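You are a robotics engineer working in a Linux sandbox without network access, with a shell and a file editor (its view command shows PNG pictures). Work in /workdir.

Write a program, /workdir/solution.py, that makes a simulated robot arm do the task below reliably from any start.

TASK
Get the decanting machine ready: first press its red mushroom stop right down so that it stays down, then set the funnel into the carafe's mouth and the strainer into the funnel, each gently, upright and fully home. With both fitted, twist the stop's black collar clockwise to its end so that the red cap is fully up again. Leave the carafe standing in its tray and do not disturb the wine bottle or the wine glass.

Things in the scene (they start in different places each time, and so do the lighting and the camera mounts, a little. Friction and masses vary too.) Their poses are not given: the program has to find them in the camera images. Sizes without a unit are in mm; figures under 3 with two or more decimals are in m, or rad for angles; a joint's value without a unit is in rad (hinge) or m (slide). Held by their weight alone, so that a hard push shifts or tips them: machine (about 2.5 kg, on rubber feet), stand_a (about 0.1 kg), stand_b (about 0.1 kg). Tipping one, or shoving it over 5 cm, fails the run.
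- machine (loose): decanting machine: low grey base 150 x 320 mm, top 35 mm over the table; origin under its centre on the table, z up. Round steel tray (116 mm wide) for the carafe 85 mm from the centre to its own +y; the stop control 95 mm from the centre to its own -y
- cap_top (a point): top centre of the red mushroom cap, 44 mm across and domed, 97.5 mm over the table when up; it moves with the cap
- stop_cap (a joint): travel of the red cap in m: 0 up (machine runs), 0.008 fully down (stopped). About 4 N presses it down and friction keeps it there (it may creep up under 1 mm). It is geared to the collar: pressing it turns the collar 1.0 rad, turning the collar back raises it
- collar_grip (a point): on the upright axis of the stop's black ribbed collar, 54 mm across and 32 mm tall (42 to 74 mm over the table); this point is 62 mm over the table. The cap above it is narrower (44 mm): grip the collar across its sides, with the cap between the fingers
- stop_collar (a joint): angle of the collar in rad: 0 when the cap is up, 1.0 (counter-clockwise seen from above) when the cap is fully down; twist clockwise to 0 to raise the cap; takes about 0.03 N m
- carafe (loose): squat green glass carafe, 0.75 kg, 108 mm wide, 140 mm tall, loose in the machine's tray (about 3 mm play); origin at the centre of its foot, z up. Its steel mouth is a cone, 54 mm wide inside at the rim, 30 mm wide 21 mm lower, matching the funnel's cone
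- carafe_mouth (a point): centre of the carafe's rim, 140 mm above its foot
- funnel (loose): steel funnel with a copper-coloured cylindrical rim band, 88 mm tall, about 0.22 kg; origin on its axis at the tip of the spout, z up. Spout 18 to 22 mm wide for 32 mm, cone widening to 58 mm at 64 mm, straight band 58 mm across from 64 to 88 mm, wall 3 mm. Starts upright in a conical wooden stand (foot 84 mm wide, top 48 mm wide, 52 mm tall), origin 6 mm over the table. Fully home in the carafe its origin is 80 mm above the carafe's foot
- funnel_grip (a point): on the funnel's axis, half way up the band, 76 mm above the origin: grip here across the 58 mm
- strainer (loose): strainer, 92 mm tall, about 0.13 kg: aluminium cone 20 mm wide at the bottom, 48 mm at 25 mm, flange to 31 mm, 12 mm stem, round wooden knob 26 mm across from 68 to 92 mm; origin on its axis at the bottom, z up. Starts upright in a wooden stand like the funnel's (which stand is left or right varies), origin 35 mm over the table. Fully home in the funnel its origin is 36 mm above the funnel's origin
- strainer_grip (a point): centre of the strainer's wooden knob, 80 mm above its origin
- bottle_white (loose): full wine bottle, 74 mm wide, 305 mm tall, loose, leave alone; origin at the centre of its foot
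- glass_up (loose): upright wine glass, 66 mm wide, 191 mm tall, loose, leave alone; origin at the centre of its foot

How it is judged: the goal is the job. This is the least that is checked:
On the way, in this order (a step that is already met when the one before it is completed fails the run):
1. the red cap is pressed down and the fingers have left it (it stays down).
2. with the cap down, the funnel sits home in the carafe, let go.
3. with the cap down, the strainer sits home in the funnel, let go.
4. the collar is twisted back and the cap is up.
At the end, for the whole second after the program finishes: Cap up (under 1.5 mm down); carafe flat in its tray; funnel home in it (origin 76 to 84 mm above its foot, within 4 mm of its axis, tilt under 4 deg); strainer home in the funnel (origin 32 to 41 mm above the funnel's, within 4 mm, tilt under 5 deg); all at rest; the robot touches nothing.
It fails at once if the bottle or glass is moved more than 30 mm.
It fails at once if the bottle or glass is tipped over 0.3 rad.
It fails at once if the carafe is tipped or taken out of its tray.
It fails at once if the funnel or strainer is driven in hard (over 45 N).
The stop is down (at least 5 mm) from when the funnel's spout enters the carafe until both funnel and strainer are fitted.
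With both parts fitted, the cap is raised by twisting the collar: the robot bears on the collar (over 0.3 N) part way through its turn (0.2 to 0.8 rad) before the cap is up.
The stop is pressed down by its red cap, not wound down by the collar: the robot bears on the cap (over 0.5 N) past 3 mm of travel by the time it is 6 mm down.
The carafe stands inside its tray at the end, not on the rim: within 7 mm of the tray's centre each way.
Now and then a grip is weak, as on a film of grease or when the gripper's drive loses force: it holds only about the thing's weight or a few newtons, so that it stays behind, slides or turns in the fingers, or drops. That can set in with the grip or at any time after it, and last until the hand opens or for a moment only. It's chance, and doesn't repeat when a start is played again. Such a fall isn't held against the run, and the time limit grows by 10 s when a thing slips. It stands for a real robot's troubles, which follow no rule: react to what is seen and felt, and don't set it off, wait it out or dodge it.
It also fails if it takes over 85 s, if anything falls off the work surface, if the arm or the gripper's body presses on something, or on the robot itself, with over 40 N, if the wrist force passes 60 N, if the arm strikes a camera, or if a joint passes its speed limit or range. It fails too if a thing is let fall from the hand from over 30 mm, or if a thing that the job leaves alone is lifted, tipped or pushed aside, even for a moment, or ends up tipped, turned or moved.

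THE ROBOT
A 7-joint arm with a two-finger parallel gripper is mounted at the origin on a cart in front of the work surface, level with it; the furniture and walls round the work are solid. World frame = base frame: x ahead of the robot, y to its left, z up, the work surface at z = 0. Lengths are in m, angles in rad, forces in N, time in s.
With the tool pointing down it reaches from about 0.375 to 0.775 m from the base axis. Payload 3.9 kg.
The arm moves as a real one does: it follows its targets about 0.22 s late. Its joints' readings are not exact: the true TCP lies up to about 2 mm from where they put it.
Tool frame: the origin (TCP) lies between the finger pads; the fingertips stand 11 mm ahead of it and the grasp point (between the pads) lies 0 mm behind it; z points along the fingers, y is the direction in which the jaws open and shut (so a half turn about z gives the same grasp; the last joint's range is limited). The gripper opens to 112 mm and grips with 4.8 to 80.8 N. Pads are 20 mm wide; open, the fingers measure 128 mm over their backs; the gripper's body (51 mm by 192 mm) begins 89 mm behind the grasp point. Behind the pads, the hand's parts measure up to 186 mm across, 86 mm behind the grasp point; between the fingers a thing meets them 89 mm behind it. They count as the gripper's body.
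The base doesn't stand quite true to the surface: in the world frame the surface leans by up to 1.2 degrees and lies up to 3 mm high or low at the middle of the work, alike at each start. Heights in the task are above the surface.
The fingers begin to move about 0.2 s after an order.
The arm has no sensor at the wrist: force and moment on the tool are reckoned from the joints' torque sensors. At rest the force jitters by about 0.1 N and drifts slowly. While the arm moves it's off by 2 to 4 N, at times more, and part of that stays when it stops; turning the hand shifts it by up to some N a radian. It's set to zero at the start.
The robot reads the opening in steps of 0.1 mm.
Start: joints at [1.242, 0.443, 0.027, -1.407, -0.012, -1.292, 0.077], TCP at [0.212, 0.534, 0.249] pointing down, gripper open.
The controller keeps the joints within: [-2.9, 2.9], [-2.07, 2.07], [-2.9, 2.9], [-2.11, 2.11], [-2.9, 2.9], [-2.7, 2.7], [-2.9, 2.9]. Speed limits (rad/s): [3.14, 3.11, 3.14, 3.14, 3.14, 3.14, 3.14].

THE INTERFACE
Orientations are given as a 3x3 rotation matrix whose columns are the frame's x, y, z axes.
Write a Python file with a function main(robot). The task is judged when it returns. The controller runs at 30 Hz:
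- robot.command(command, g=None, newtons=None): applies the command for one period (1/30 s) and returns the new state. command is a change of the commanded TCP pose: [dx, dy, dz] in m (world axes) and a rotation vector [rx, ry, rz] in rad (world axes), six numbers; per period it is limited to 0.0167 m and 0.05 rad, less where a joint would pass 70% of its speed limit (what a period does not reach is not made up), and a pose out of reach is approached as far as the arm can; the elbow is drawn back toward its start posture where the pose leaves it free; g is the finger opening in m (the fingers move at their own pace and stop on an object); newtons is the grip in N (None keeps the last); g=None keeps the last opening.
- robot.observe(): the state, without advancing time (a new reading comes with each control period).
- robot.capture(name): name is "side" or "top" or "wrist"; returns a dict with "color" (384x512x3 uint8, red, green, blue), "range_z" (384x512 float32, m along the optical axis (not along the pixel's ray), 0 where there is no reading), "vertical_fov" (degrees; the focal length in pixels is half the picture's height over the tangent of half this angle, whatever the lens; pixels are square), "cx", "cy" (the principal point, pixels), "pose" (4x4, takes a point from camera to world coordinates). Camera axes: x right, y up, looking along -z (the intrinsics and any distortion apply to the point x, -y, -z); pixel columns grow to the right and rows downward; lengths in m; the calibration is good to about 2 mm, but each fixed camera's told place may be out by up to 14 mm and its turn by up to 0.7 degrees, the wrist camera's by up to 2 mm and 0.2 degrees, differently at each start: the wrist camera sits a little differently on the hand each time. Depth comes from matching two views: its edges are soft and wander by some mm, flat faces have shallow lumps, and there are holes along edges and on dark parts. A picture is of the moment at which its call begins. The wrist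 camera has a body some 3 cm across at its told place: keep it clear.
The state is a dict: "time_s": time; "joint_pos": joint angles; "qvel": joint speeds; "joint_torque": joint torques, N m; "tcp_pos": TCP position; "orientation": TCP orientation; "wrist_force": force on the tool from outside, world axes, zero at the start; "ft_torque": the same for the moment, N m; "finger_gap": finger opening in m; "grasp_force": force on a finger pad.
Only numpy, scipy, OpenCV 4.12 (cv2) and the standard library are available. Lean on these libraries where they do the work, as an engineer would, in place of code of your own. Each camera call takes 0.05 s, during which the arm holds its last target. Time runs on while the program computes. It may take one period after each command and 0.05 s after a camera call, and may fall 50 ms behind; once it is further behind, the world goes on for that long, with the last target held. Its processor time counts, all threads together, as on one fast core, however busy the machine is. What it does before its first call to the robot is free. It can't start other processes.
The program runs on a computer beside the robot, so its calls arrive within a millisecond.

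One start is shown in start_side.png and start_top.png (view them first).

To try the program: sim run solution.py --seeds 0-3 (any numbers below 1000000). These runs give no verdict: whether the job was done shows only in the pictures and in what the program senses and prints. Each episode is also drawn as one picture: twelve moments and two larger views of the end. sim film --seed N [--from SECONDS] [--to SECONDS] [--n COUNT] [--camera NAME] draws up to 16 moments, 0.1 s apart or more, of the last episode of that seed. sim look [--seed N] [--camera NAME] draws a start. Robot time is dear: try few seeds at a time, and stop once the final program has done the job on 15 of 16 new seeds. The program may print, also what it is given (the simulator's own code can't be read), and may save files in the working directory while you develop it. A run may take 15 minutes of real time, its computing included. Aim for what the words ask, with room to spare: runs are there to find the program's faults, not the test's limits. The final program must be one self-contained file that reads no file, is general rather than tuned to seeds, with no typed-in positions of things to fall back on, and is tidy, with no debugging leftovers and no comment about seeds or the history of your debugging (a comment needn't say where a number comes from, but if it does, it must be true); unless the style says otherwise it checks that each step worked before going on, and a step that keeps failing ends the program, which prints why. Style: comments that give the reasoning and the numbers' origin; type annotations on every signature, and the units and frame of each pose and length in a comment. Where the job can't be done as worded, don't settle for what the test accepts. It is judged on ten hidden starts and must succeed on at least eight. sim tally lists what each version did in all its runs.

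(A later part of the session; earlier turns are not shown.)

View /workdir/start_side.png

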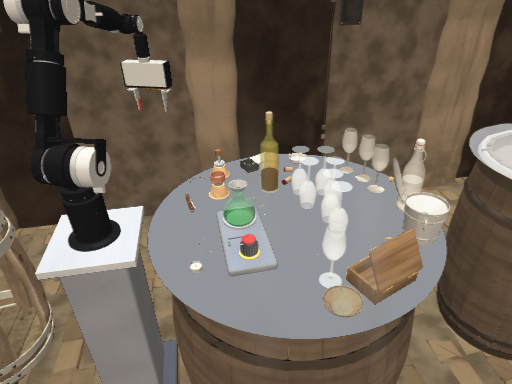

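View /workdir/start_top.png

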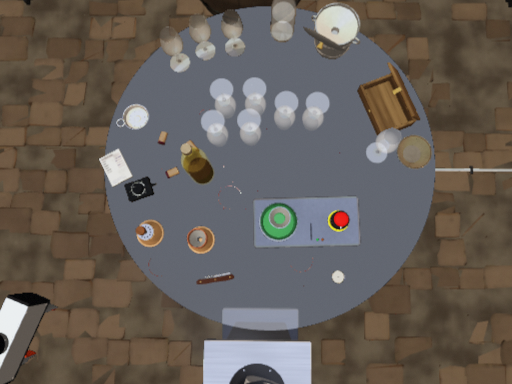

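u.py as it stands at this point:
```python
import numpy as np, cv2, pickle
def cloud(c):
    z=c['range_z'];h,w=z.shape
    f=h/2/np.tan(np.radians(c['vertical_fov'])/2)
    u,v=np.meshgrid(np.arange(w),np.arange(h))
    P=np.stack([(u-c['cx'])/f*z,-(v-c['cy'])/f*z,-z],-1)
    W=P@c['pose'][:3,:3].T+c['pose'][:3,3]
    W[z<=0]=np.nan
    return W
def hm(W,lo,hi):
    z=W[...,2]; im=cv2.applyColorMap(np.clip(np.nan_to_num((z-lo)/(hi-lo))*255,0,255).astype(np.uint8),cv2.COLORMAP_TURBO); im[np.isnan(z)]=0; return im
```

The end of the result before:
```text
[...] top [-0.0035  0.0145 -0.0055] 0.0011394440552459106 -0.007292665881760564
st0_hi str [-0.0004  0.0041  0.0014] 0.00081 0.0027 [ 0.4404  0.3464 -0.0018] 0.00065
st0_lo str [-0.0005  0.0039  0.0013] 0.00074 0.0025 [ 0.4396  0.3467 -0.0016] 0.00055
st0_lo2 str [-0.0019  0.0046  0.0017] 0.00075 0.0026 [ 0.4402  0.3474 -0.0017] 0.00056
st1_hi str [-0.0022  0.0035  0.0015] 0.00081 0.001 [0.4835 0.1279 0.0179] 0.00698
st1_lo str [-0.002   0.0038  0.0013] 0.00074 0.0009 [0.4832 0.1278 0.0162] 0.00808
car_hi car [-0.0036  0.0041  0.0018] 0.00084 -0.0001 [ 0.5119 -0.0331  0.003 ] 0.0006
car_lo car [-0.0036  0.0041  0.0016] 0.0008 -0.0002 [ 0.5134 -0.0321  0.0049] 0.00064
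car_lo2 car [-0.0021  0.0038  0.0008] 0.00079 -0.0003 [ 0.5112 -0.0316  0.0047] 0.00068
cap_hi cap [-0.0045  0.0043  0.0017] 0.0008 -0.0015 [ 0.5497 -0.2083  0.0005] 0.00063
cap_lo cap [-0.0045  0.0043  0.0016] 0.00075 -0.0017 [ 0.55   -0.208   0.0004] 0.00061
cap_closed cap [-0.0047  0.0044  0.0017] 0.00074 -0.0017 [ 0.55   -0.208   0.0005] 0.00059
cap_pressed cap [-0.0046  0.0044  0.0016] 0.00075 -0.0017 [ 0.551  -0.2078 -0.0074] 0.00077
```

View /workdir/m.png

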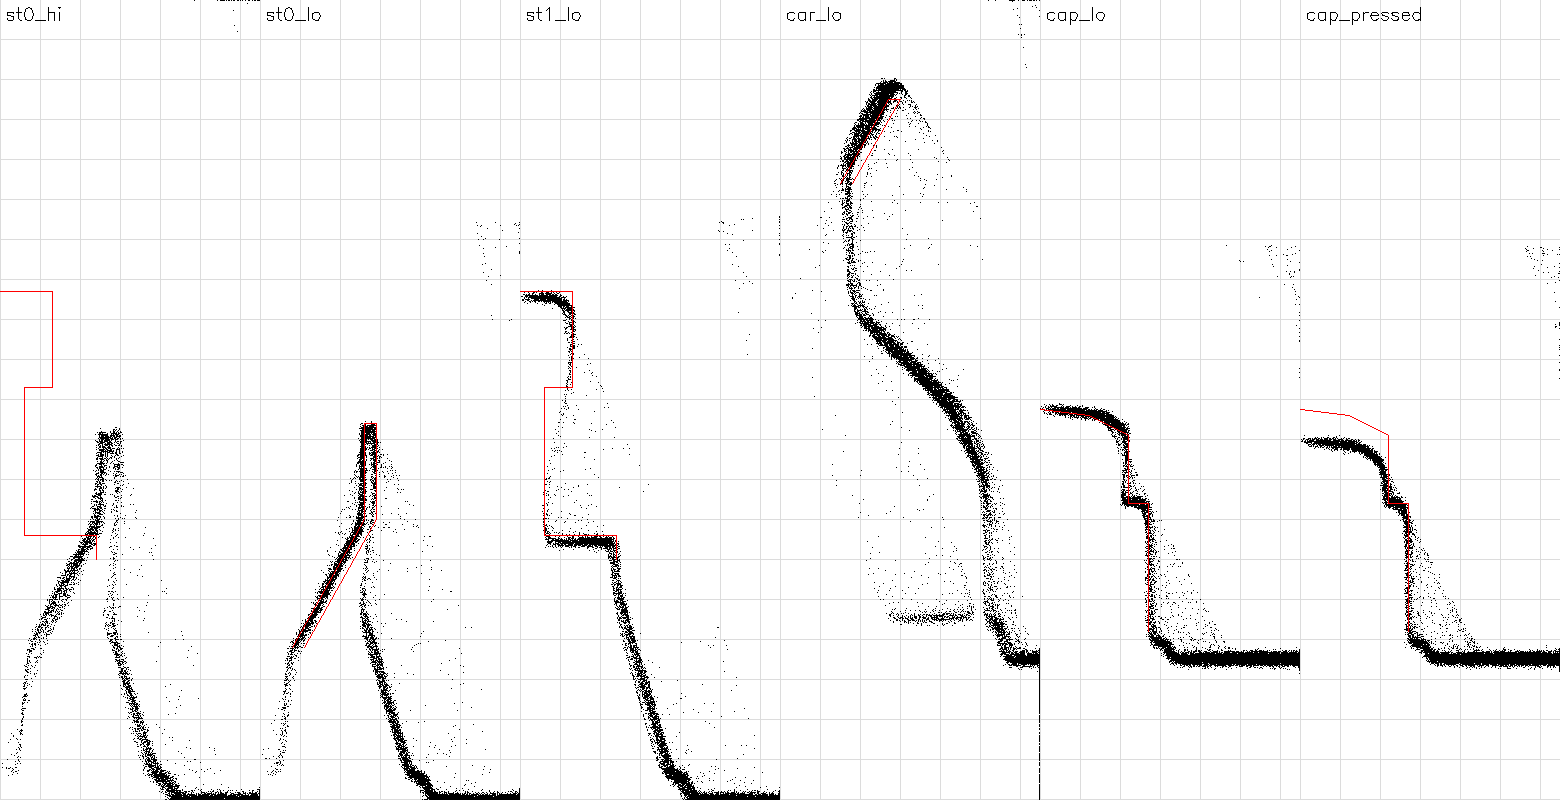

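```bash
cd /workdir; cat > a2.py <<'E'
from u import *
from scipy.optimize import least_squares
from scipy.spatial.transform import Rotation as Rot
np.set_printoptions(precision=4,suppress=True)
tiles=[]
for f in ('d/p1_401664.pkl','d/p1_391522.pkl'):
  pics,log=pickle.load(open(f,'rb'))
  for n,c,s in pics[1:]:
    W=cloud(c);T=(W-s['tcp_pos'])@s['orientation'];col=c['color'].astype(int)
    m=(T[...,2]<.02)&(T[...,2]>-.1)
    red=m&(col[...,0]>1.8*col[...,1])&(T[...,2]>-.03)
    L=T[red&(T[...,1]<0)];R=T[red&(T[...,1]>0)]
    F=T[m&(T[...,2]>-.012)&(T[...,2]<.006)]
    if n!='cap_closed':print(n,s['finger_gap'],np.median(L,0),np.median(R,0),(np.median(L[:,1])+np.median(R[:,1]))/2,np.percentile(F[:,0],[2,50,90]))
    if n in('st0_hi','cap_closed'):
      P=T[m];C=c['color'][m][:,::-1]
      im=np.full((500,1300,3),255,np.uint8)
      for g in range(0,500,40): im[g]=220
      for g in range(10,1300,40): im[:,g]=220
      v=np.clip((400+P[:,2]*4000).astype(int),0,499)
      im[v,np.clip((450+P[:,1]*4000).astype(int),0,899)]=C
      im[v,np.clip((1090+P[:,0]*4000).astype(int),900,1299)]=C
      if len(tiles)<3:tiles.append(im)
cv2.imwrite('m.png',np.vstack(tiles))
S=[s for s,p in log[::10]]
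def fk(q,d,sg):
    R=np.eye(3);p=np.array([0,0,d[0]])
    for i in range(7):
        R=R@Rot.from_rotvec(np.array([0,0,1.] if i%2==0 else [0,1.,0])*q[i]*sg[i]).as_matrix()
        if i in(1,3,5): p=p+R[:,2]*d[(i+1)//2]
    return p,R
sg=[1,1,1,-1,1,-1,1]
r=least_squares(lambda d:np.concatenate([fk(s['joint_pos'],d,sg)[0]-s['tcp_pos'] for s in S]),[.3,.4,.4,.3]);print(r.x,np.abs(r.fun).max())
for s in S[::15]:print(fk(s['joint_pos'],r.x,sg)[1].T@s['orientation'])
E
python3 a2.py
```

View /workdir/m.png

```text
st0_hi 0.112034 [ 0.0037 -0.0552 -0.0141] [ 0.0011  0.0569 -0.0153] 0.0008519794236463464 [-0.0203  0.0052  0.0096]
st0_lo 0.112034 [ 0.0036 -0.0551 -0.0144] [ 0.0012  0.0574 -0.0142] 0.0011496715390203263 [-0.031   0.005   0.0097]
st0_lo2 0.112034 [ 0.0023 -0.0551 -0.014 ] [ 0.0007  0.0576 -0.014 ] 0.0012550286752417324 [-0.0246  0.0049  0.0092]
st1_hi 0.112034 [ 0.0029 -0.0559 -0.0142] [ 0.0015  0.0566 -0.0147] 0.0003496636273147176 [-0.0294  0.0054  0.01  ]
st1_lo 0.112034 [ 0.0028 -0.0551 -0.0156] [ 0.0009  0.0573 -0.0143] 0.0011152379290954688 [-0.0102  0.0958  0.1142]
car_hi 0.112034 [ 0.0027 -0.0553 -0.0151] [ 0.0008  0.0571 -0.0145] 0.0008724821632596774 [-0.0277  0.0049  0.0093]
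car_lo 0.112034 [ 0.0032 -0.0552 -0.0138] [ 0.0012  0.0572 -0.0145] 0.001018294952870015 [-0.0215  0.0054  0.0096]
car_lo2 0.112034 [ 0.0031 -0.0554 -0.0146] [ 0.0012  0.0568 -0.0143] 0.0007174594086946096 [-0.0279  0.005   0.0091]
cap_hi 0.112034 [ 0.0036 -0.0551 -0.0149] [ 0.0016  0.0574 -0.0148] 0.0011186947064837464 [-0.0325  0.0053  0.01  ]
cap_lo 0.112034 [ 0.0028 -0.0552 -0.0139] [ 0.001   0.0572 -0.0145] 0.0010034779006713665 [-0.0298  0.0052  0.0096]
cap_pressed 0.112034 [ 0.0035 -0.0551 -0.0136] [ 0.0012  0.0572 -0.0142] 0.00105911933514527 [-0.0319  0.0051  0.0095]
st0_hi 0.112034 [ 0.0035 -0.0568 -0.0148] [ 0.0007  0.0556 -0.0146] -0.0005937404704980595 [-0.0246  0.0054  0.0099]
st0_lo 0.112034 [ 0.0038 -0.0569 -0.0146] [ 0.0015  0.0554 -0.0144] -0.0007539449250041595 [-0.0211  0.0061  0.01  ]
st0_lo2 0.112034 [ 0.0042 -0.0566 -0.0155] [ 0.001   0.0556 -0.0144] -0.0004915544742042019 [-0.026   0.0062  0.0094]
st1_hi 0.112034 [ 0.0036 -0.0571 -0.0154] [ 0.0013  0.0552 -0.0144] -0.0009379654635613306 [-0.0329  0.0055  0.0099]
st1_lo 0.112034 [ 0.0039 -0.0571 -0.0156] [ 0.0015  0.0552 -0.0147] -0.0009269812999002196 [-0.0267  0.0065  0.0101]
car_hi 0.112034 [ 0.0037 -0.0572 -0.0151] [ 0.0015  0.0551 -0.0141] -0.001091236331617857 [-0.0294  0.0056  0.0097]
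car_lo 0.112034 [ 0.0035 -0.0568 -0.015 ] [ 0.0017  0.0556 -0.014 ] -0.0005749494014076206 [-0.021   0.006   0.0099]
car_lo2 0.112034 [ 0.0034 -0.0572 -0.0151] [ 0.0008  0.0551 -0.0136] -0.0010518870735224152 [-0.0193  0.0058  0.0095]
cap_hi 0.112034 [ 0.0034 -0.0572 -0.0153] [ 0.0012  0.0554 -0.0141] -0.0009272458433371572 [-0.0328  0.0051  0.0097]
cap_lo 0.112034 [ 0.0043 -0.0569 -0.0151] [ 0.0018  0.0553 -0.0148] -0.0008258143625003815 [-0.0294 -0.0061  0.0099]
cap_pressed 0.112034 [ 0.0034 -0.0571 -0.0148] [ 0.0012  0.0553 -0.0136] -0.0008816555939941823 [-0.0288 -0.0047  0.0095]
[-0.4233  0.3692  0.4283 -0.4656] 0.04221046790683455
[[-1. -0. -0.]
 [ 0. -1.  0.]
 [-0. -0.  1.]]
[[-1. -0. -0.]
 [-0. -1. -0.]
 [ 0.  0.  1.]]
[[-1. -0. -0.]
 [ 0. -1. -0.]
 [-0. -0.  1.]]
[[-1. -0.  0.]
 [ 0. -1.  0.]
 [ 0.  0.  1.]]
[[-1. -0.  0.]
 [ 0. -1.  0.]
 [ 0.  0.  1.]]
[[-1. -0. -0.]
 [-0. -1. -0.]
 [-0. -0.  1.]]
```

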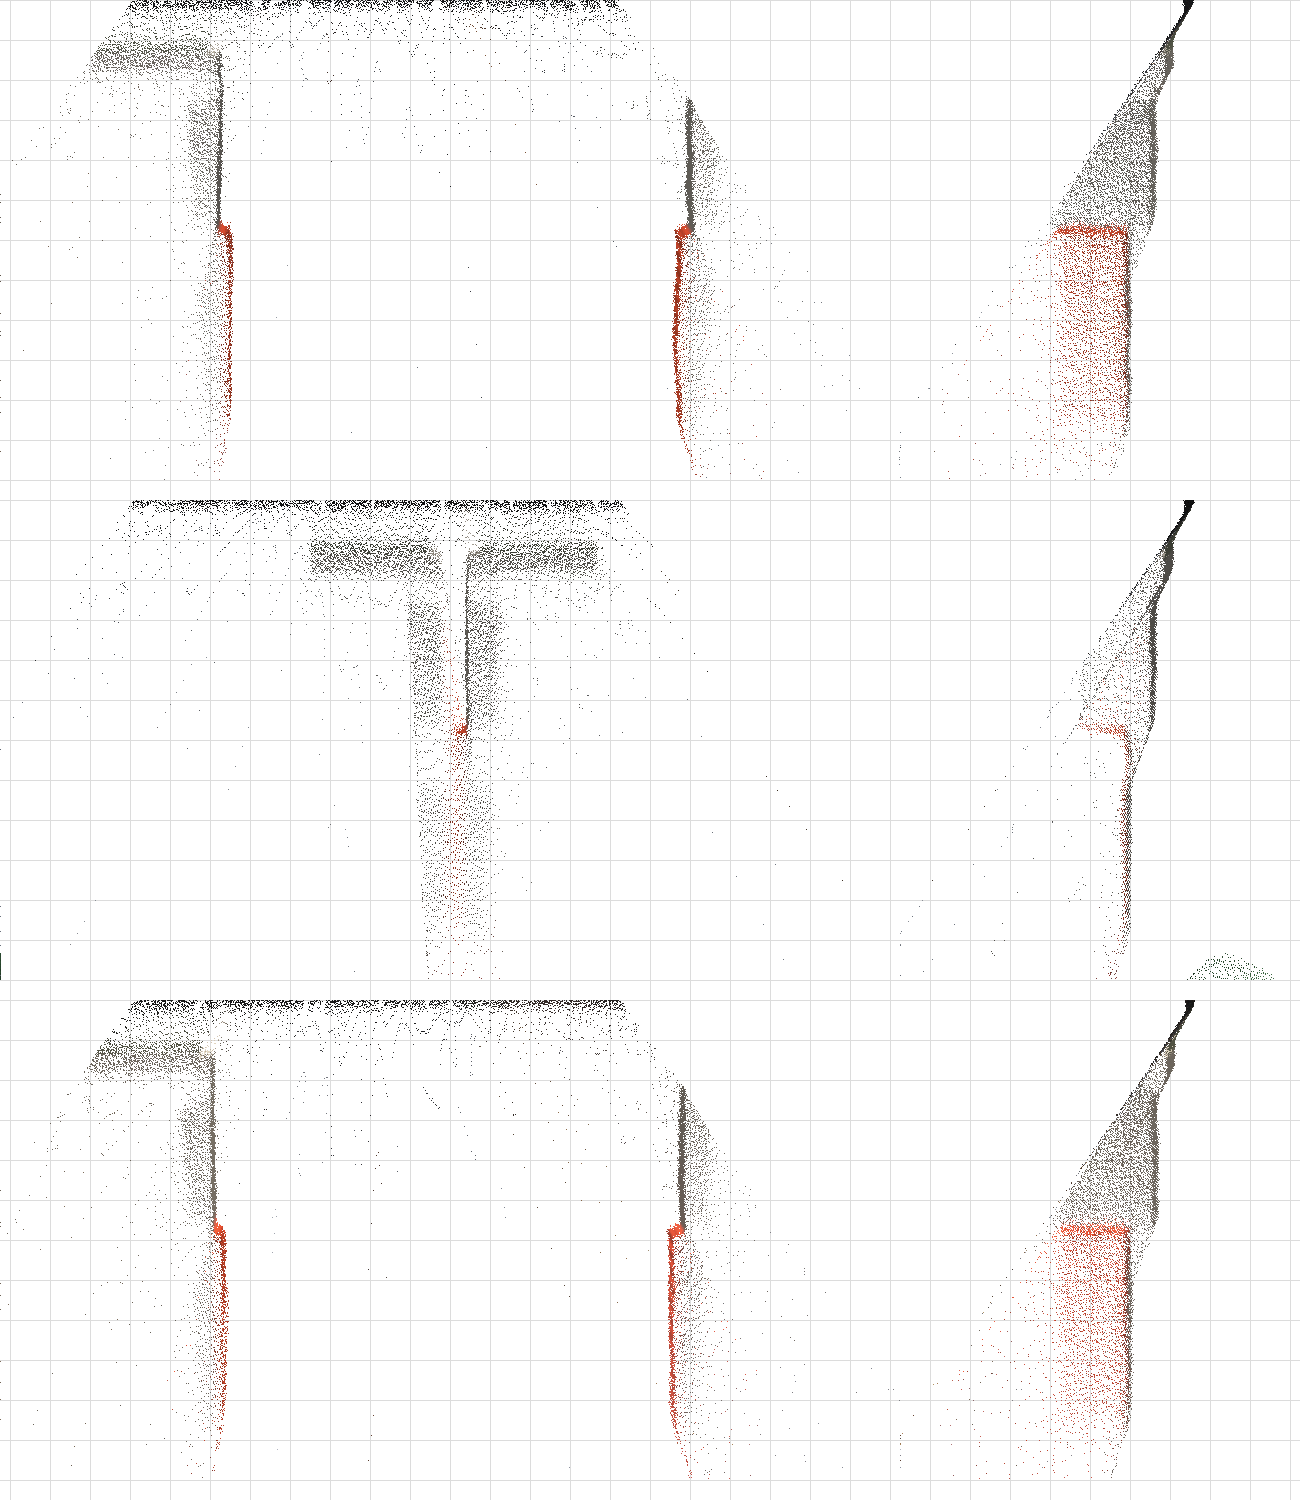

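```bash
cd /workdir; cat > solution.py <<'E'
"""Get the decanting machine ready."""
from __future__ import annotations

from dataclasses import dataclass
from typing import Any, Callable

import cv2
import numpy as np
from scipy import ndimage
from scipy.optimize import least_squares
from scipy.spatial import cKDTree
from scipy.spatial.transform import Rotation

Array = np.ndarray
MM = 1e-3
DT = 1 / 30
Z = np.array([0.0, 0.0, 1.0])
TIP = 11 * MM
WIDE_OPEN = 112 * MM
TRIES = 4


class Failure(Exception):
    pass


def unit(v: Array) -> Array:
    return v / np.linalg.norm(v)


def angle_between(a: Array, b: Array) -> float:
    return float(np.arctan2(np.linalg.norm(np.cross(a, b)), a @ b))


def swing(a: Array, b: Array) -> Rotation:
    return Rotation.align_vectors(b, a)[0]


@dataclass
class Pose:
    origin: Array
    axis: Array

    def at(self, height: float) -> Array:
        return self.origin + height * self.axis

    def cylindrical(self, points: Array) -> tuple[Array, Array]:
        offset = points - self.origin
        height = offset @ self.axis
        return np.linalg.norm(offset - height[..., None] * self.axis, axis=-1), height


class Shape:
    def __init__(self, outline_mm: list[tuple[float, float]]) -> None:
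        outline = np.array(outline_mm) * MM
        self.start, self.edge = outline[:-1], np.diff(outline, axis=0)
        self.length = np.linalg.norm(self.edge, axis=1)
        self.normal = self.edge[:, ::-1] * [1, -1] / self.length[:, None]
        self.radius, self.top = outline.max(axis=0)
        self.bottom = outline[:, 1].min()
        rng = np.random.default_rng(0)
        area = self.length * (self.start[:, 0] + self.edge[:, 0] / 2)
        seg = rng.choice(len(area), 1500, p=area / area.sum())
        r, z = (self.start[seg] + self.edge[seg] * rng.random((len(seg), 1))).T
        turn = rng.uniform(0, 2 * np.pi, len(seg))
        self.skin = np.c_[r * np.cos(turn), r * np.sin(turn), z]
        nr, nz = self.normal[seg].T
        self.skin_normal = np.c_[nr * np.cos(turn), nr * np.sin(turn), nz]

    def match(self, pose: Pose, points: Array, eye: Array) -> tuple[Array, Array, Array]:
        r, z = pose.cylindrical(points)
        flat = np.c_[r, z]
        outward = (points - pose.origin - z[:, None] * pose.axis) / np.maximum(r, 1e-6)[:, None]
        sight = eye - points
        facing = np.c_[(sight * outward).sum(1), sight @ pose.axis] @ self.normal.T > 0
        rel = flat[:, None] - self.start
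        along = np.clip((rel * self.edge).sum(2) / self.length**2, 0, 1)
        miss = rel - along[..., None] * self.edge
        dist = np.where(facing, np.linalg.norm(miss, axis=2), 1.0)
        best = np.arange(len(points)), dist.argmin(1)
        return dist[best], flat - miss[best], miss[best] / np.maximum(dist[best], 1e-9)[:, None]


FUNNEL_SHAPE = Shape([(6, 0), (9, 0), (11, 32), (29, 64), (29, 88), (26, 88), (26, 64), (8, 32), (6, 0)])
STRAINER_SHAPE = Shape([(0, 0), (10, 0), (24, 25), (24, 31), (6, 31), (6, 68), (9, 68), (13, 73), (13, 87),
                        (11, 90.7), (7, 92), (0, 92)])
CARAFE_SHAPE = Shape([(52, 10), (52, 36), (49.5, 48), (44, 60), (20, 82), (17, 92), (17.5, 119), (29.5, 140), (27, 140), (15, 119)])


def stop_shape(travel_mm: float) -> Shape:
    dome = [(22, 91), (20, 94), (16, 96), (10, 97), (0, 97.5)]
    return Shape([(27, 42), (27, 74), (22, 74)] + [(r, z - travel_mm) for r, z in dome])


STOP_UP, STOP_DOWN = stop_shape(0), stop_shape(8)


@dataclass
class Part:
    name: str
    shape: Shape
    grip_height: float
    grip_width: float
    stand_height: float
    home_height: float
    seat_top: float


FUNNEL = Part("funnel", FUNNEL_SHAPE, 76 * MM, 58 * MM, 6 * MM, 80 * MM, 140 * MM)
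STRAINER = Part("strainer", STRAINER_SHAPE, 76 * MM, 26 * MM, 35 * MM, 36 * MM, 88 * MM)


class View:
    def __init__(self, shot: dict[str, Any], shift: Array = np.zeros(3)) -> None:
        self.color, self.depth = shot["color"], shot["range_z"]
        rows, cols = self.depth.shape
        self.focal = rows / 2 / np.tan(np.radians(shot["vertical_fov"]) / 2)
        self.centre = np.array([shot["cx"], shot["cy"]])
        self.turn, self.eye = shot["pose"][:3, :3], shot["pose"][:3, 3] + shift
        u, v = np.meshgrid((np.arange(cols) - shot["cx"]) / self.focal, (np.arange(rows) - shot["cy"]) / self.focal)
        rays = np.dstack([u, -v, -np.ones_like(u)]) @ self.turn.T
        self.cloud = self.eye + rays * self.depth[..., None]
        self.valid = self.depth > 0

    def table(self) -> Pose:
        points = self.cloud[::4, ::4][self.valid[::4, ::4]]
        design = np.c_[points[:, :2], np.ones(len(points))]
        plane = np.zeros(3)
        for gate in (25, 10, 5, 3, 2.5):
            near = np.abs(points[:, 2] - design @ plane) < gate * MM
            plane = np.linalg.lstsq(design[near], points[near, 2], rcond=None)[0]
        return Pose(Z * plane[2], unit(np.array([-plane[0], -plane[1], 1.0])))

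    def support(self, shape: Shape, pose: Pose) -> tuple[float, float]:
        turn = swing(Z, pose.axis)
        skin = pose.origin + turn.apply(shape.skin)
        sight = self.eye - skin
        skin = skin[(turn.apply(shape.skin_normal) * sight).sum(1) > 0.3 * np.linalg.norm(sight, axis=1)]
        local = (skin - self.eye) @ self.turn
        depth = -local[:, 2]
        u, v = np.rint(self.centre + self.focal * local[:, :2] * [1, -1] / depth[:, None]).astype(int).T
        inside = (u >= 0) & (v >= 0) & (u < self.depth.shape[1]) & (v < self.depth.shape[0])
        seen = self.depth[v[inside], u[inside]]
        beyond = (seen - depth[inside])[seen > 0]
        return float(np.sum(np.abs(beyond) < 3 * MM) / len(skin)), float(np.sum(beyond > 5 * MM) / len(skin))

    def fit(self, shape: Shape, guess: Pose, tilts: bool, gates: tuple[float, ...] = (20, 12, 8, 5, 3, 2, 2)) -> Pose:
        points = self.cloud[self.valid]
        centre = guess.at((shape.top + shape.bottom) / 2)
        points = points[np.linalg.norm(points - centre, axis=1) < 0.1]
        r, z = guess.cylindrical(points)
        reach = gates[0] * MM
        points = points[(r < shape.radius + reach) & (z > shape.bottom - 2 * MM) & (z < shape.top + reach)]
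        points = points[:: len(points) // 1200 + 1]
        pose = guess
        for gate in gates:
            if len(points) < 30:
                break
            dist, foot, direction = shape.match(pose, points, self.eye)
            near = dist < gate * MM
            if near.sum() < 30:
                break
            pose = _refine(pose, points[near], foot[near], direction[near], tilts and gate < 10, gate * MM / 3)
        return pose


def _refine(pose: Pose, points: Array, foot: Array, direction: Array, tilts: bool, scale: float) -> Pose:
    across = swing(Z, pose.axis).as_matrix()[:, :2]

    def moved(x: Array) -> Pose:
        return Pose(pose.origin + x[:3], unit(pose.axis + across @ x[3:] * 20) if tilts else pose.axis)

    def residual(x: Array) -> Array:
        r, z = moved(x).cylindrical(points)
        return ((np.c_[r, z] - foot) * direction).sum(1)

    return moved(least_squares(residual, np.zeros(5 if tilts else 3), loss="soft_l1", f_scale=scale, x_scale=MM, max_nfev=4).x)
E
cat > a3.py <<'E'
import pickle,time
from solution import *
np.set_printoptions(precision=4,suppress=True)
S=[]
for f in ('d/p1_401664.pkl','d/p1_391522.pkl'):
  pics,log=pickle.load(open(f,'rb')); S+=[s for s,p in log[::5]]
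  for n,c,s in pics[1:]:
    t0=time.process_time();v=View(c);tb=v.table();t1=time.process_time()
    T=(v.cloud-s['tcp_pos'])@s['orientation']; v.valid&=T[...,2]>.02
    p=s['tcp_pos'].copy();p-=tb.axis*((p-tb.origin)@tb.axis)
    L={'st':[(FUNNEL_SHAPE,.006,1),(STRAINER_SHAPE,.035,1)],'ca':[(CARAFE_SHAPE,.039,0)] if n[2]=='r' else [(STOP_UP,0,0)]}[n[:2]]
    for sh,h,tl in L:
        t2=time.process_time();q=v.fit(sh,Pose(p+h*tb.axis,tb.axis),tl);t3=time.process_time()
        print(n,h,q.origin,'h %.1f'%((q.origin-tb.origin)@tb.axis*1e3),'tilt %.1f'%np.degrees(angle_between(q.axis,tb.axis)),np.round(v.support(sh,q),2),'t %.3f %.3f'%(t1-t0,t3-t2))
sg=[1,1,1,-1,1,-1,1]
def Rs(q):
    R=np.eye(3);o=[R]
    for i in range(7):
        R=R@Rotation.from_rotvec(np.array([0,0,1.] if i%2==0 else [0,1.,0])*q[i]*sg[i]).as_matrix();o.append(R)
    return np.hstack(o)
A=np.vstack([Rs(s['joint_pos']) for s in S]);b=np.concatenate([s['tcp_pos'] for s in S])
x=np.linalg.lstsq(A,b,rcond=1e-6)[0];print(x.reshape(-1,3),np.abs(A@x-b).max())
E
OMP_NUM_THREADS=1 OPENBLAS_NUM_THREADS=1 python3 a3.py
```

```text
st0_hi 0.006 [0.4733 0.3089 0.0082] h 6.7 tilt 0.8 [0.69 0.1 ] t 0.014 0.030
st0_hi 0.035 [0.4719 0.3101 0.0303] h 28.8 tilt 2.8 [0.12 0.69] t 0.014 0.025
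st0_lo 0.006 [0.474  0.3092 0.0067] h 5.2 tilt 0.8 [0.81 0.03] t 0.008 0.027
st0_lo 0.035 [0.4709 0.3067 0.029 ] h 27.5 tilt 8.8 [0.1 0.7] t 0.008 0.024
st0_lo2 0.006 [0.4715 0.3081 0.007 ] h 5.4 tilt 0.8 [0.78 0.02] t 0.005 0.027
st0_lo2 0.035 [0.4693 0.3118 0.0279] h 26.3 tilt 9.6 [0.12 0.61] t 0.005 0.025
st1_hi 0.006 [0.5033 0.1899 0.017 ] h 16.6 tilt 14.4 [0.07 0.42] t 0.008 0.024
st1_hi 0.035 [0.4841 0.1727 0.034 ] h 33.6 tilt 0.4 [0.56 0.05] t 0.008 0.028
st1_lo 0.006 [0.5024 0.1895 0.0176] h 17.0 tilt 10.7 [0.07 0.47] t 0.006 0.025
st1_lo 0.035 [0.4844 0.1728 0.034 ] h 33.5 tilt 0.4 [0.61 0.04] t 0.006 0.030
car_hi 0.039 [ 0.5579 -0.0818  0.0376] h 39.1 tilt 0.0 [0.61 0.03] t 0.008 0.027
car_lo 0.039 [ 0.5584 -0.0819  0.0372] h 38.6 tilt 0.0 [0.69 0.01] t 0.005 0.028
car_lo2 0.039 [ 0.5593 -0.0811  0.0373] h 38.8 tilt 0.0 [0.58 0.02] t 0.005 0.027
cap_hi 0 [ 0.513  -0.2559 -0.0029] h -0.3 tilt 0.0 [0.64 0.21] t 0.005 0.025
cap_lo 0 [ 0.5126 -0.2561 -0.0027] h -0.1 tilt 0.0 [0.68 0.13] t 0.005 0.027
cap_closed 0 [ 0.5128 -0.256  -0.0028] h -0.1 tilt 0.0 [0.53 0.13] t 0.005 0.026
cap_pressed 0 [ 0.5136 -0.256  -0.0108] h -8.2 tilt 0.0 [0.57 0.06] t 0.005 0.025
st0_hi 0.006 [0.4305 0.3774 0.0058] h 3.1 tilt 1.1 [0.07 0.68] t 0.012 0.026
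st0_hi 0.035 [0.4407 0.3465 0.036 ] h 33.4 tilt 0.5 [0.57 0.07] t 0.012 0.026
st0_lo 0.006 [0.4303 0.3767 0.0045] h 2.0 tilt 1.9 [0.1  0.64] t 0.004 0.026
st0_lo 0.035 [0.44   0.3468 0.036 ] h 33.6 tilt 0.4 [0.63 0.04] t 0.004 0.028
st0_lo2 0.006 [0.4405 0.3761 0.0087] h 6.1 tilt 11.1 [0.05 0.38] t 0.005 0.025
st0_lo2 0.035 [0.4401 0.3475 0.036 ] h 33.5 tilt 0.6 [0.58 0.05] t 0.005 0.030
st1_hi 0.006 [0.4836 0.1302 0.0062] h 5.2 tilt 0.6 [0.71 0.05] t 0.006 0.027
st1_hi 0.035 [0.4803 0.1313 0.0266] h 25.6 tilt 3.4 [0.12 0.65] t 0.006 0.025
st1_lo 0.006 [0.4849 0.13   0.0063] h 5.5 tilt 1.0 [0.79 0.03] t 0.006 0.029
st1_lo 0.035 [0.4802 0.1285 0.0263] h 25.5 tilt 11.2 [0.12 0.65] t 0.006 0.024
car_hi 0.039 [ 0.5115 -0.0325  0.0383] h 38.5 tilt 0.0 [0.58 0.03] t 0.005 0.027
car_lo 0.039 [ 0.5115 -0.0321  0.0383] h 38.6 tilt 0.0 [0.64 0.02] t 0.006 0.028
car_lo2 0.039 [ 0.5108 -0.0324  0.0381] h 38.5 tilt 0.0 [0.62 0.01] t 0.005 0.027
cap_hi 0 [ 0.5496 -0.208  -0.002 ] h -0.4 tilt 0.0 [0.64 0.18] t 0.006 0.026
cap_lo 0 [ 0.5498 -0.2077 -0.0022] h -0.4 tilt 0.0 [0.64 0.16] t 0.005 0.027
cap_closed 0 [ 0.5497 -0.2076 -0.0022] h -0.4 tilt 0.0 [0.64 0.12] t 0.006 0.028
cap_pressed 0 [ 0.5506 -0.2076 -0.0103] h -8.5 tilt 0.0 [0.55 0.08] t 0.005 0.026
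[[ 0.      0.      0.1383]
 [ 0.      0.0382  0.1383]
 [-0.      0.0382  0.2328]
 [ 0.     -0.0344  0.2328]
 [ 0.     -0.0344  0.1934]
 [-0.     -0.0231  0.1935]
 [ 0.     -0.0232  0.1702]
 [-0.      0.      0.1702]] 9.992007221626409e-16
```

```bash
cd /workdir; cp solution.py vision_part.py; cat > task_part.py <<'E'


class Arm:
    def __init__(self, robot: Any) -> None:
        self.robot = robot
        self.state = robot.observe()
        self.pos, self.rot = self.tcp.copy(), self.hand
        self.camera_shift = np.zeros(3)
        self.guard: Callable[[], None] | None = None

    @property
    def tcp(self) -> Array:
        return self.state["tcp_pos"]

    @property
    def hand(self) -> Rotation:
        return Rotation.from_matrix(self.state["orientation"])

    @property
    def gap(self) -> float:
        return self.state["finger_gap"]

    def step(self, shift: Array = np.zeros(3), turn: Array = np.zeros(3), gap: float | None = None, newtons: float | None = None) -> None:
        self.state = self.robot.command(np.r_[shift, turn], gap, newtons)
        self.pos, self.rot = self.pos + shift, Rotation.from_rotvec(turn) * self.rot
        if self.guard:
            self.guard()

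    def wait(self, seconds: float) -> None:
        for _ in range(round(seconds / DT)):
            self.step()

    def glide(self, pos: Array, rot: Rotation | None = None, speed: float = 0.45) -> None:
        shift = pos - self.pos
        turn = np.zeros(3) if rot is None else (rot * self.rot.inv()).as_rotvec()
        far, round_ = np.linalg.norm(shift), np.linalg.norm(turn)
        seconds = max(np.pi / 2 * max(far / speed, round_ / 1.4), np.pi * np.sqrt(far / 4), 2 * DT)
        share = (1 - np.cos(np.linspace(0, np.pi, int(seconds / DT) + 2))) / 2
        for part in np.diff(share):
            self.step(shift * part, turn * part)

    def settle(self) -> None:
        self.wait(0.3)
        for _ in range(30):
            before = self.tcp
            self.step()
            if np.linalg.norm(self.tcp - before) < 0.12 * MM and np.abs(self.state["qvel"]).max() < 0.03:
                return

    def go(self, pos: Array, rot: Rotation | None = None, speed: float = 0.45) -> None:
        rot = self.rot if rot is None else rot
        for _ in range(3):
            self.glide(pos, rot, speed)
            self.settle()
            if np.linalg.norm(self.tcp - pos) < 4 * MM and (self.hand * rot.inv()).magnitude() < 0.02:
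                return
            self.pos, self.rot = self.tcp.copy(), self.hand
        raise Failure(f"the arm cannot reach {pos.round(3)}")

    def feel(self, direction: Array, travel: float, speed: float, newtons: float) -> bool:
        pushes: list[float] = []
        goal = self.pos + direction * travel
        while (goal - self.tcp) @ direction > 0.5 * MM and len(pushes) < (travel / speed + 1) / DT:
            self.step(direction * np.clip((goal - self.pos) @ direction, 0, speed * DT))
            pushes.append(-self.state["wrist_force"] @ direction)
            if pushes[-1] - np.median(pushes[: max(6, len(pushes) // 3)]) > newtons:
                self.step(direction * ((self.tcp - self.pos) @ direction))
                return True
        return False

    def set_jaws(self, gap: float, newtons: float | None = None) -> None:
        self.step(gap=gap, newtons=newtons)
        self.wait(0.27)
        for _ in range(40):
            before = self.gap
            self.wait(2 * DT)
            if abs(self.gap - before) < 0.25 * MM:
                return

    def look(self) -> View:
        self.state = self.robot.observe()
        view = View(self.robot.capture("wrist"), self.hand.apply(self.camera_shift))
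        x, y, z = np.moveaxis((view.cloud - self.tcp) @ self.state["orientation"], -1, 0)
        fingers = (np.abs(np.abs(y) - self.gap / 2 - 9 * MM) < 10 * MM) & (np.abs(x) < 18 * MM) & (z < TIP + 3 * MM)
        view.valid &= ~fingers & (z > -60 * MM)
        return view

    def calibrate(self) -> None:
        shifts = []
        for _ in range(3):
            view = View(self.robot.capture("wrist"))
            x, y, z = ((view.cloud[view.valid] - self.tcp) @ self.state["orientation"]).T
            level = (z > -35 * MM) & (z < 0)
            out = np.abs(y) - self.gap / 2
            face = level & (np.abs(x) < 6 * MM) & (np.abs(out) < 5 * MM)
            front = level & (z > -25 * MM) & (np.abs(x - 10 * MM) < 4 * MM) & (out > 2 * MM) & (out < 7 * MM)
            shifts.append([10 * MM - np.median(x[front]), -(np.median(y[face & (y > 0)]) + np.median(y[face & (y < 0)])) / 2, 0])
        self.camera_shift = np.clip(np.nan_to_num(np.mean(shifts, axis=0)), -3 * MM, 3 * MM)


def hand_points() -> Array:
    def box(xs: tuple, ys: tuple, zs: tuple) -> Array:
        return np.stack(np.meshgrid(*(np.linspace(a, b, int((b - a) / 20) + 2) for a, b in (xs, ys, zs))), -1).reshape(-1, 3)
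    return MM * np.vstack([box((-26, 26), (-96, 96), (-180, -86)), box((26, 100), (-35, 0), (-195, -160)),
                           box((-12, 12), (-55, 55), (-86, 0))])


HAND = hand_points()


class Job:
    def __init__(self, robot: Any) -> None:
        self.robot, self.arm = robot, Arm(robot)
        self.arm.calibrate()
        self.survey()

    def say(self, text: str) -> None:
        print(f"{self.arm.state['time_s']:5.1f} s  {text}")

    def survey(self) -> None:
        view = View(self.robot.capture("top"))
        self.table = view.table()
        height = np.where(view.valid, self.table.cylindrical(view.cloud)[1], -1)
        reach = np.linalg.norm(view.cloud[..., :2], axis=-1)
        work = (reach > 0.3) & (reach < 0.8) & (np.linalg.norm(view.cloud - self.arm.tcp, axis=-1) > 0.1)
        red, green, blue = np.moveaxis(view.color.astype(float), -1, 0)

        def blobs(mask: Array) -> list[Array]:
            labels, count = ndimage.label(ndimage.binary_closing(mask))
            found = [(labels == i + 1) & mask for i in range(count)]
            return sorted((b for b in found if b.sum() > 25), key=np.sum, reverse=True)

        caps = blobs(work & (red > 2.5 * green) & (red > 2.5 * blue) & (np.abs(height - 0.09) < 0.03))
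        if not caps:
            raise Failure("no red cap in the top view")
        self.stop = self.standing(np.median(view.cloud[caps[0]], axis=0), 0)
        near = np.abs(self.stop.cylindrical(view.cloud)[0] - 0.18) < 0.06
        body = near & (green > 1.25 * red) & (green > 1.2 * blue) & (height > 0.045)
        if body.sum() < 50:
            raise Failure("no carafe in the top view")
        self.carafe = self.standing(view.cloud[body].mean(axis=0), 39 * MM)
        stands = []
        for blob in blobs(work & (height > 0.03)):
            points, top = view.cloud[blob], np.percentile(height[blob], 98)
            warm = np.mean(red[blob] > 1.3 * blue[blob])
            width = 2 * np.percentile(np.linalg.norm(points[:, :2] - points[:, :2].mean(0), axis=1), 95)
            if 0.055 < top < 0.14 and 0.04 < width < 0.1 and warm > 0.2:
                stands.append((top, points.mean(0)))
        self.stands = stands
        tall = view.valid & (height > 0.025) & (height < 0.4) & (view.cloud[..., 0] > 0.25)
        tops = np.unique(np.round(view.cloud[tall] / 0.01), axis=0) * 0.01
        columns = np.vstack([tops - Z * drop for drop in np.arange(0, 0.3, 0.025)])
        self.obstacles = columns[columns[:, 2] > 0.02]
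        self.say(f"stop {self.stop.origin.round(3)} carafe {self.carafe.origin.round(3)} stands {stands} shift {self.arm.camera_shift}")

    def standing(self, point: Array, height: float) -> Pose:
        up = self.table.axis
        return Pose(point + up * (height - (point - self.table.origin) @ up), up)

    def downward(self, yaw: float) -> Rotation:
        return swing(Z, self.table.axis) * Rotation.from_euler("xz", [np.pi, yaw])

    def clear_yaw(self, point: Array, sweep: float = 0.0) -> float:
        apart = np.linalg.norm(self.obstacles[:, :2] - point[:2], axis=1)
        tree = cKDTree(self.obstacles[(apart > 0.065) & (apart < 0.2)])
        outward = np.arctan2(point[1], point[0])
        x_axis = self.arm.rot.as_matrix()[:, 0]
        now = np.arctan2(x_axis[1], x_axis[0])

        def cost(yaw: float) -> float:
            hands = np.vstack([self.downward(yaw + part * sweep).apply(HAND) for part in {0, 0.5 * bool(sweep), bool(sweep)}])
            room = min(tree.query(point + hands, distance_upper_bound=0.05)[0].min(), 0.05)
            return 0.3 * abs(yaw - now) + abs(yaw + sweep / 2 - outward) * 0.5 - 100 * room

        return min(outward - sweep / 2 + np.linspace(-1.6, 1.6, 17), key=cost)

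    def travel(self, pos: Array, rot: Rotation, level: float) -> None:
        arm = self.arm
        if np.linalg.norm((pos - arm.pos)[:2]) > 0.04:
            if arm.pos[2] < level:
                arm.glide(np.r_[arm.pos[:2], level])
            if pos[2] < level:
                arm.glide(np.r_[pos[:2], level], rot)
        arm.go(pos, rot)

    def locate(self, view: View, shape: Shape, guess: Pose, tilts: bool) -> Pose | None:
        pose = view.fit(shape, guess, tilts)
        matched, missing = view.support(shape, pose)
        self.say(f"   fit {pose.origin.round(4)} {pose.axis.round(3)} {matched:.2f} {missing:.2f}")
        return pose if matched > 0.2 and missing < 0.5 * matched else None

    def find_standing(self, shape: Shape, guess: Pose, name: str) -> Pose:
        for _ in range(TRIES):
            view = self.arm.look()
            self.table = view.table()
            r, z = guess.cylindrical(view.cloud)
            crown = view.valid & (r < 0.065) & (np.abs(z - shape.top + 4 * MM) < 12 * MM)
            if crown.sum() > 100:
                start = self.standing(view.cloud[crown].mean(0), self.table.cylindrical(guess.origin)[1])
                pose = self.locate(view, shape, start, False)
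                if pose:
                    return pose
        raise Failure(f"the wrist camera does not find the {name}")

    def cap_travel(self) -> float:
        heights = []
        for _ in range(2):
            view = self.arm.look()
            r, _ = self.stop.cylindrical(view.cloud)
            z = view.table().cylindrical(view.cloud)[1]
            cap = z[view.valid & (r < 12 * MM) & (z > 0.08)]
            base = z[view.valid & (r > 45 * MM) & (r < 60 * MM) & (np.abs(z - 35 * MM) < 5 * MM)]
            heights.append(np.median(cap) - np.median(base))
        return 62.2 * MM - float(np.mean(heights))

    def press_stop(self) -> None:
        arm = self.arm
        self.stop_yaw = self.clear_yaw(self.stop.at(0.1))
        self.travel(self.stop.at(0.19), self.downward(self.stop_yaw), 0.25)
        self.stop = self.find_standing(STOP_UP, self.stop, "stop")
        self.say(f"cap {self.cap_travel() / MM:.1f}")
        arm.step(gap=0.0, newtons=20)
        for _ in range(TRIES):
            arm.go(self.stop.at(97.5 * MM + TIP + 4 * MM), speed=0.2)
            arm.set_jaws(0.0)
            felt = arm.feel(-self.stop.axis, 17 * MM, 8 * MM, 9)
            arm.wait(0.1)
            arm.go(self.stop.at(0.19))
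            travel = self.cap_travel()
            self.say(f"cap pressed {travel / MM:.1f} mm {felt}")
            if travel > 6.5 * MM:
                return
        raise Failure("the cap does not stay down")

    def held(self, part: Part, expected: Pose) -> Pose | None:
        arm = self.arm
        view = arm.look()
        seen = self.locate(view, part.shape, Pose(arm.tcp + arm.hand.apply(expected.origin), arm.hand.apply(expected.axis)), True)
        return seen and self.in_tool(seen)

    def in_tool(self, pose: Pose) -> Pose:
        back = self.arm.hand.inv()
        return Pose(back.apply(pose.origin - self.arm.tcp), back.apply(pose.axis))

    def fit_part(self, part: Part, seat: Pose) -> Pose:
        arm = self.arm
        home = Pose(seat.at(part.home_height), seat.axis)
        top = part.stand_height + part.shape.top - 10 * MM
        spot = self.standing(min(self.stands, key=lambda s: abs(s[0] - top))[1], part.stand_height)
        yaw = self.clear_yaw(spot.at(part.grip_height))
        arm.step(gap=WIDE_OPEN * 0.85)
        self.travel(spot.at(part.shape.top + 0.07), self.downward(yaw), max(0.23, arm.pos[2]))
        pose = self.find_standing(part.shape, spot, part.name)
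        for _ in range(TRIES):
            pose = self.locate(arm.look(), part.shape, pose, True)
            if not pose:
                raise Failure("lost")
            arm.step(gap=part.grip_width + 24 * MM)
            arm.go(pose.at(part.grip_height), self.downward(yaw), speed=0.2)
            arm.set_jaws(0.0, 30)
            self.say(f"gap {arm.gap / MM:.1f} force {arm.state['grasp_force']:.1f}")
            grip = self.held(part, self.in_tool(pose))
            arm.go(arm.pos + Z * 12 * MM)
            now = self.held(part, grip)
            self.say(f"in hand {grip} {now}")
            if now and np.linalg.norm(now.origin - grip.origin) < 3 * MM:
                break
            arm.go(arm.pos - Z * 12 * MM)
            arm.set_jaws(part.grip_width + 24 * MM)
            arm.go(arm.pos + Z * 0.05)
        rot = self.downward(self.seat_yaw)
        above = seat.at(part.seat_top + 15 * MM) - rot.apply(now.origin)
        self.travel(above, rot, above[2])
        now = self.held(part, now)
        self.say(f"in hand {now} gap {arm.gap / MM:.1f} force {arm.state['grasp_force']:.1f}")
        if not now:
            raise Failure("dropped")
        if angle_between(rot.apply(now.axis), home.axis) > np.radians(2):
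            rot = swing(rot.apply(now.axis), home.axis) * rot
        cone = now.at(0.03)
        arm.go(home.at(0.03 + 6 * MM) - rot.apply(cone), rot, speed=0.15)
        felt = arm.feel(-home.axis, 10 * MM, 5 * MM, 3)
        self.say(f"felt {felt} at {(arm.tcp + arm.hand.apply(cone) - home.at(0.03)) / MM}")
        arm.set_jaws(part.grip_width + 24 * MM)
        arm.go(home.at(part.shape.top + 0.05), self.downward(self.seat_yaw), speed=0.25)
        pose = self.locate(arm.look(), part.shape, home, True)
        r, z = seat.cylindrical(pose.origin)
        self.say(f"{part.name} off {r / MM:.1f} height {z / MM:.1f} tilt {np.degrees(angle_between(pose.axis, seat.axis)):.1f}")
        return pose

    def release_stop(self) -> None:
        arm = self.arm
        yaw = self.clear_yaw(self.stop.at(0.062), -1.1)
        arm.step(gap=80 * MM)
        self.travel(self.stop.at(0.17), self.downward(yaw), 0.29)
        for _ in range(TRIES):
            self.stop = self.find_standing(STOP_DOWN, self.stop, "stop")
            left = self.cap_travel() / (8 * MM)
            arm.go(self.stop.at(62 * MM), self.downward(yaw), speed=0.2)
            arm.set_jaws(0.0, 12)
            self.say(f"gap {arm.gap / MM:.1f} left {left:.2f}")
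            turned, rest = 0.0, arm.state["joint_torque"][6]
            while turned < left + 0.3 and abs(arm.state["joint_torque"][6] - rest) < 0.3:
                rate = 0.7 if turned < left - 0.15 else 0.2
                arm.step(turn=-self.stop.axis * rate * DT)
                turned += rate * DT
            arm.step(turn=(arm.hand * arm.rot.inv()).as_rotvec())
            arm.set_jaws(80 * MM)
            arm.go(self.stop.at(0.17), speed=0.25)
            travel = self.cap_travel()
            self.say(f"turned {turned:.2f}; cap {travel / MM:.1f} mm down")
            if travel < 1 * MM:
                return
        raise Failure("the cap does not come up")

    def run(self) -> None:
        self.press_stop()
        self.seat_yaw = self.clear_yaw(self.carafe.at(0.156))
        self.arm.step(gap=WIDE_OPEN * 0.85)
        self.travel(self.carafe.at(0.2), self.downward(self.seat_yaw), 0.235)
        self.carafe = self.find_standing(CARAFE_SHAPE, self.carafe, "carafe")
        funnel = self.fit_part(FUNNEL, self.carafe)
        self.fit_part(STRAINER, funnel)
        self.release_stop()


def main(robot: Any) -> None:
    try:
        Job(robot).run()
    except Failure as failure:
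        print(f"Giving up: {failure}")
E
cat vision_part.py task_part.py > solution.py
cat > harness.txt <<'E'


_main = main
class _Rec:
    def __init__(s, r): s.r=r; s.log=[]; s.pics=[]
    def observe(s): return s.r.observe()
    def command(s, c, g=None, n=None):
        o=s.r.command(c,g,n); s.log.append((o,np.array(c),g,n)); return o
    def capture(s, name):
        o=s.r.observe(); c=s.r.capture(name); s.pics.append((name,c,o)); return c
def main(robot):
    import pickle, traceback
    np.set_printoptions(precision=4,suppress=True)
    r=_Rec(robot)
    try: _main(r)
    except Exception: print(traceback.format_exc())
    key=int(abs([c for n,c,o in r.pics if n=='top'][0]['pose'][0,3])*1e6); print('key',key)
    pickle.dump((r.pics,r.log),open('d/r_%d.pkl'%key,'wb'))
E
cat solution.py harness.txt > dev.py; sim run dev.py --seeds 0-1
```

```text
seed 0: ran (62.1 s, 0.07 s of it while the program computed)
  peaks (forces smoothed over 0.04 s; joint_speed as a share of its limit): {'wrist_N': 18.19, 'joint_speed': 0.35}
  printed:
      0.0 s  stop [ 0.519 -0.253 -0.001] carafe [ 0.554 -0.074  0.039] stands [(np.float64(0.07565007266406171), array([0.4831, 0.3139, 0.0597])), (np.float64(0.11962311794040704), array([0.4931, 0.1713, 0.0662]))] shift [ 0.0005 -0.0011  0.    ]
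      5.0 s     fit [ 0.5135 -0.2543 -0.0029] [ 0.004 -0.007  1.   ] 0.67 0.13
      5.1 s  cap 0.5
     10.7 s  cap pressed 8.5 mm True
     12.7 s     fit [ 0.5582 -0.0808  0.0375] [ 0.004 -0.006  1.   ] 0.62 0.01
     15.9 s     fit [0.4725 0.3098 0.0066] [ 0.003 -0.006  1.   ] 0.78 0.04
     16.0 s     fit [0.4724 0.3096 0.007 ] [ 0.002 -0.004  1.   ] 0.78 0.05
     18.4 s  gap 57.7 force 30.0
     18.4 s     fit [0.4722 0.3102 0.007 ] [ 0.006 -0.014  1.   ] 0.84 0.02
     19.2 s     fit [0.4718 0.3104 0.0187] [ 0.009 -0.016  1.   ] 0.85 0.02
     19.2 s  in hand Pose(origin=array([-0.0004, -0.0003,  0.0766]), axis=array([ 0.0001,  0.0085, -1.    ])) Pose(origin=array([-0.0005, -0.0007,  0.0766]), axis=array([ 0.0006,  0.0121, -0.9999]))
     22.7 s     fit [ 0.5585 -0.0821  0.193 ] [ 0.003 -0.011  1.   ] 0.85 0.02
     22.7 s  in hand Pose(origin=array([-0.0004, -0.0001,  0.0764]), axis=array([ 0.0004,  0.0054, -1.    ])) gap 57.7 force 30.0
     25.7 s  felt True at [-0.0748  0.0698  0.5016]
     27.3 s     fit [ 0.5579 -0.0806  0.1178] [ 0.007 -0.019  1.   ] 0.82 0.03
     27.3 s  funnel off 1.0 height 80.3 tilt 0.8
     30.0 s     fit [0.4837 0.1743 0.0339] [ 0.003 -0.006  1.   ] 0.62 0.04
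     30.1 s     fit [0.4838 0.1738 0.034 ] [0.002 0.004 1.   ] 0.60 0.07
     32.2 s  gap 25.0 force 30.0
     32.2 s     fit [0.4829 0.1744 0.0341] [ 0.012 -0.004  1.   ] 0.62 0.02
     33.0 s     fit [0.4844 0.1749 0.0464] [ 0.012 -0.005  1.   ] 0.63 0.02
     33.0 s  in hand Pose(origin=array([ 0.0003, -0.    ,  0.0758]), axis=array([ 0.0079,  0.0012, -1.    ])) Pose(origin=array([0.0004, 0.0001, 0.0757]), axis=array([ 0.0091,  0.0025, -1.    ]))
     36.0 s     fit [ 0.5584 -0.0819  0.2198] [ 0.017 -0.015  1.   ] 0.62 0.01
     36.0 s  in hand Pose(origin=array([ 0.0001, -0.0002,  0.0758]), axis=array([ 0.0127,  0.0071, -0.9999])) gap 25.0 force 30.0
     38.6 s  felt True at [0.0482 0.145  0.7117]
     40.3 s     fit [ 0.5581 -0.082   0.1544] [ 0.012 -0.003  1.   ] 0.61 0.03
     40.3 s  strainer off 0.8 height 36.6 tilt 1.0
     42.4 s     fit [ 0.5138 -0.2552 -0.0029] [ 0.005 -0.006  1.   ] 0.71 0.14
     44.4 s  gap 53.8 left 1.07
     47.0 s  turned 0.07; cap 8.3 mm down
     47.0 s     fit [ 0.5139 -0.2552 -0.0029] [ 0.005 -0.006  1.   ] 0.74 0.11
     49.2 s  gap 53.8 left 1.04
     51.8 s  turned 0.07; cap 8.2 mm down
     51.8 s     fit [ 0.5137 -0.2551 -0.0027] [ 0.005 -0.006  1.   ] 0.74 0.12
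     54.0 s  gap 53.8 left 1.02
     56.2 s  turned 0.07; cap 8.0 mm down
     56.2 s     fit [ 0.5137 -0.2551 -0.0025] [ 0.005 -0.006  1.   ] 0.75 0.11
     58.5 s  gap 53.8 left 1.01
     60.7 s  turned 0.07; cap 7.9 mm down
    Giving up: the cap does not come up
    key 401664
seed 1: ran (50.73 s, 0.11 s of it while the program computed)
  peaks (forces smoothed over 0.04 s; joint_speed as a share of its limit): {'wrist_N': 18.59, 'joint_speed': 0.29}
  printed:
      0.0 s  stop [ 0.542 -0.187 -0.011] carafe [ 0.494 -0.01   0.032] stands [(np.float64(0.07144673334330245), array([0.4724, 0.1543, 0.0487])), (np.float64(0.1219912277743308), array([0.4299, 0.3607, 0.0612]))] shift [-0.      0.0007  0.    ]
      4.8 s     fit [ 0.5496 -0.208  -0.0022] [ 0.005 -0.005  1.   ] 0.62 0.20
      4.9 s  cap 0.7
     10.5 s  cap pressed 8.7 mm True
     13.1 s     fit [ 0.5115 -0.0332  0.0381] [ 0.003 -0.004  1.   ] 0.61 0.02
     15.6 s     fit [0.4839 0.1294 0.0062] [ 0.003 -0.004  1.   ] 0.78 0.03
     15.7 s     fit [0.4845 0.1289 0.0064] [-0.009  0.001  1.   ] 0.78 0.04
     17.9 s  gap 57.3 force 30.0
     17.9 s     fit [0.4845 0.1299 0.0061] [ 0.    -0.012  1.   ] 0.85 0.01
     18.7 s     fit [0.4859 0.1297 0.0185] [-0.004 -0.005  1.   ] 0.84 0.01
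     18.7 s  in hand Pose(origin=array([ 0.002 , -0.0005,  0.0762]), axis=array([-0.0039,  0.0074, -1.    ])) Pose(origin=array([0.002 , 0.0001, 0.0761]), axis=array([-0.0056, -0.0003, -1.    ]))
     21.0 s     fit [ 0.5129 -0.0321  0.1938] [-0.003 -0.008  1.   ] 0.85 0.02
     21.0 s  in hand Pose(origin=array([ 0.002 , -0.0001,  0.0761]), axis=array([-0.004 ,  0.0012, -1.    ])) gap 57.3 force 30.0
     23.9 s  felt True at [ 0.049   0.1328 -0.107 ]
     25.6 s     fit [ 0.5117 -0.0337  0.118 ] [ 0.003 -0.005  1.   ] 0.81 0.04
     25.6 s  funnel off 0.2 height 79.9 tilt 0.1
     28.8 s     fit [0.4409 0.3467 0.036 ] [ 0.001 -0.004  1.   ] 0.59 0.04
     28.9 s     fit [0.4406 0.3465 0.036 ] [0.004 0.004 1.   ] 0.59 0.05
     31.2 s  gap 25.0 force 30.0
     31.2 s     fit [0.4402 0.3468 0.0359] [0.011 0.004 1.   ] 0.62 0.01
     32.0 s     fit [0.4408 0.347  0.0478] [0.004 0.002 1.   ] 0.61 0.03
     32.0 s  in hand Pose(origin=array([-0.0009,  0.0001,  0.0765]), axis=array([ 0.0137, -0.    , -0.9999])) Pose(origin=array([-0.0004,  0.0003,  0.0765]), axis=array([ 0.0072, -0.0027, -1.    ]))
     35.4 s     fit [ 0.5119 -0.0339  0.2214] [ 0.007 -0.001  1.   ] 0.61 0.02
     35.4 s  in hand Pose(origin=array([-0.0006,  0.0002,  0.0766]), axis=array([ 0.006 , -0.0026, -1.    ])) gap 25.0 force 30.0
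     38.3 s  felt True at [0.1781 0.1353 0.3516]
     40.0 s     fit [ 0.5107 -0.0335  0.1547] [ 0.02  -0.009  1.   ] 0.59 0.02
     40.0 s  strainer off 1.1 height 36.7 tilt 1.0
     42.3 s     fit [ 0.5505 -0.208  -0.0023] [ 0.005 -0.004  1.   ] 0.75 0.13
     44.3 s  gap 53.8 left 1.09
     49.1 s  turned 1.00; cap 1.1 mm down
     49.1 s     fit [ 0.5499 -0.2076  0.0053] [ 0.005 -0.005  1.   ] 0.61 0.32
     49.2 s     fit [ 0.5498 -0.2076  0.0054] [ 0.005 -0.005  1.   ] 0.59 0.32
     49.2 s     fit [ 0.5499 -0.2076  0.0053] [ 0.005 -0.005  1.   ] 0.60 0.33
     49.3 s     fit [ 0.5499 -0.2072  0.0053] [ 0.005 -0.005  1.   ] 0.62 0.31
    Giving up: the wrist camera does not find the stop
    key 391522
seed 0 drawn, picture: /workdir/pics/film_7_0.png
seed 1 drawn, picture: /workdir/pics/film_7_1.png
2 run
```

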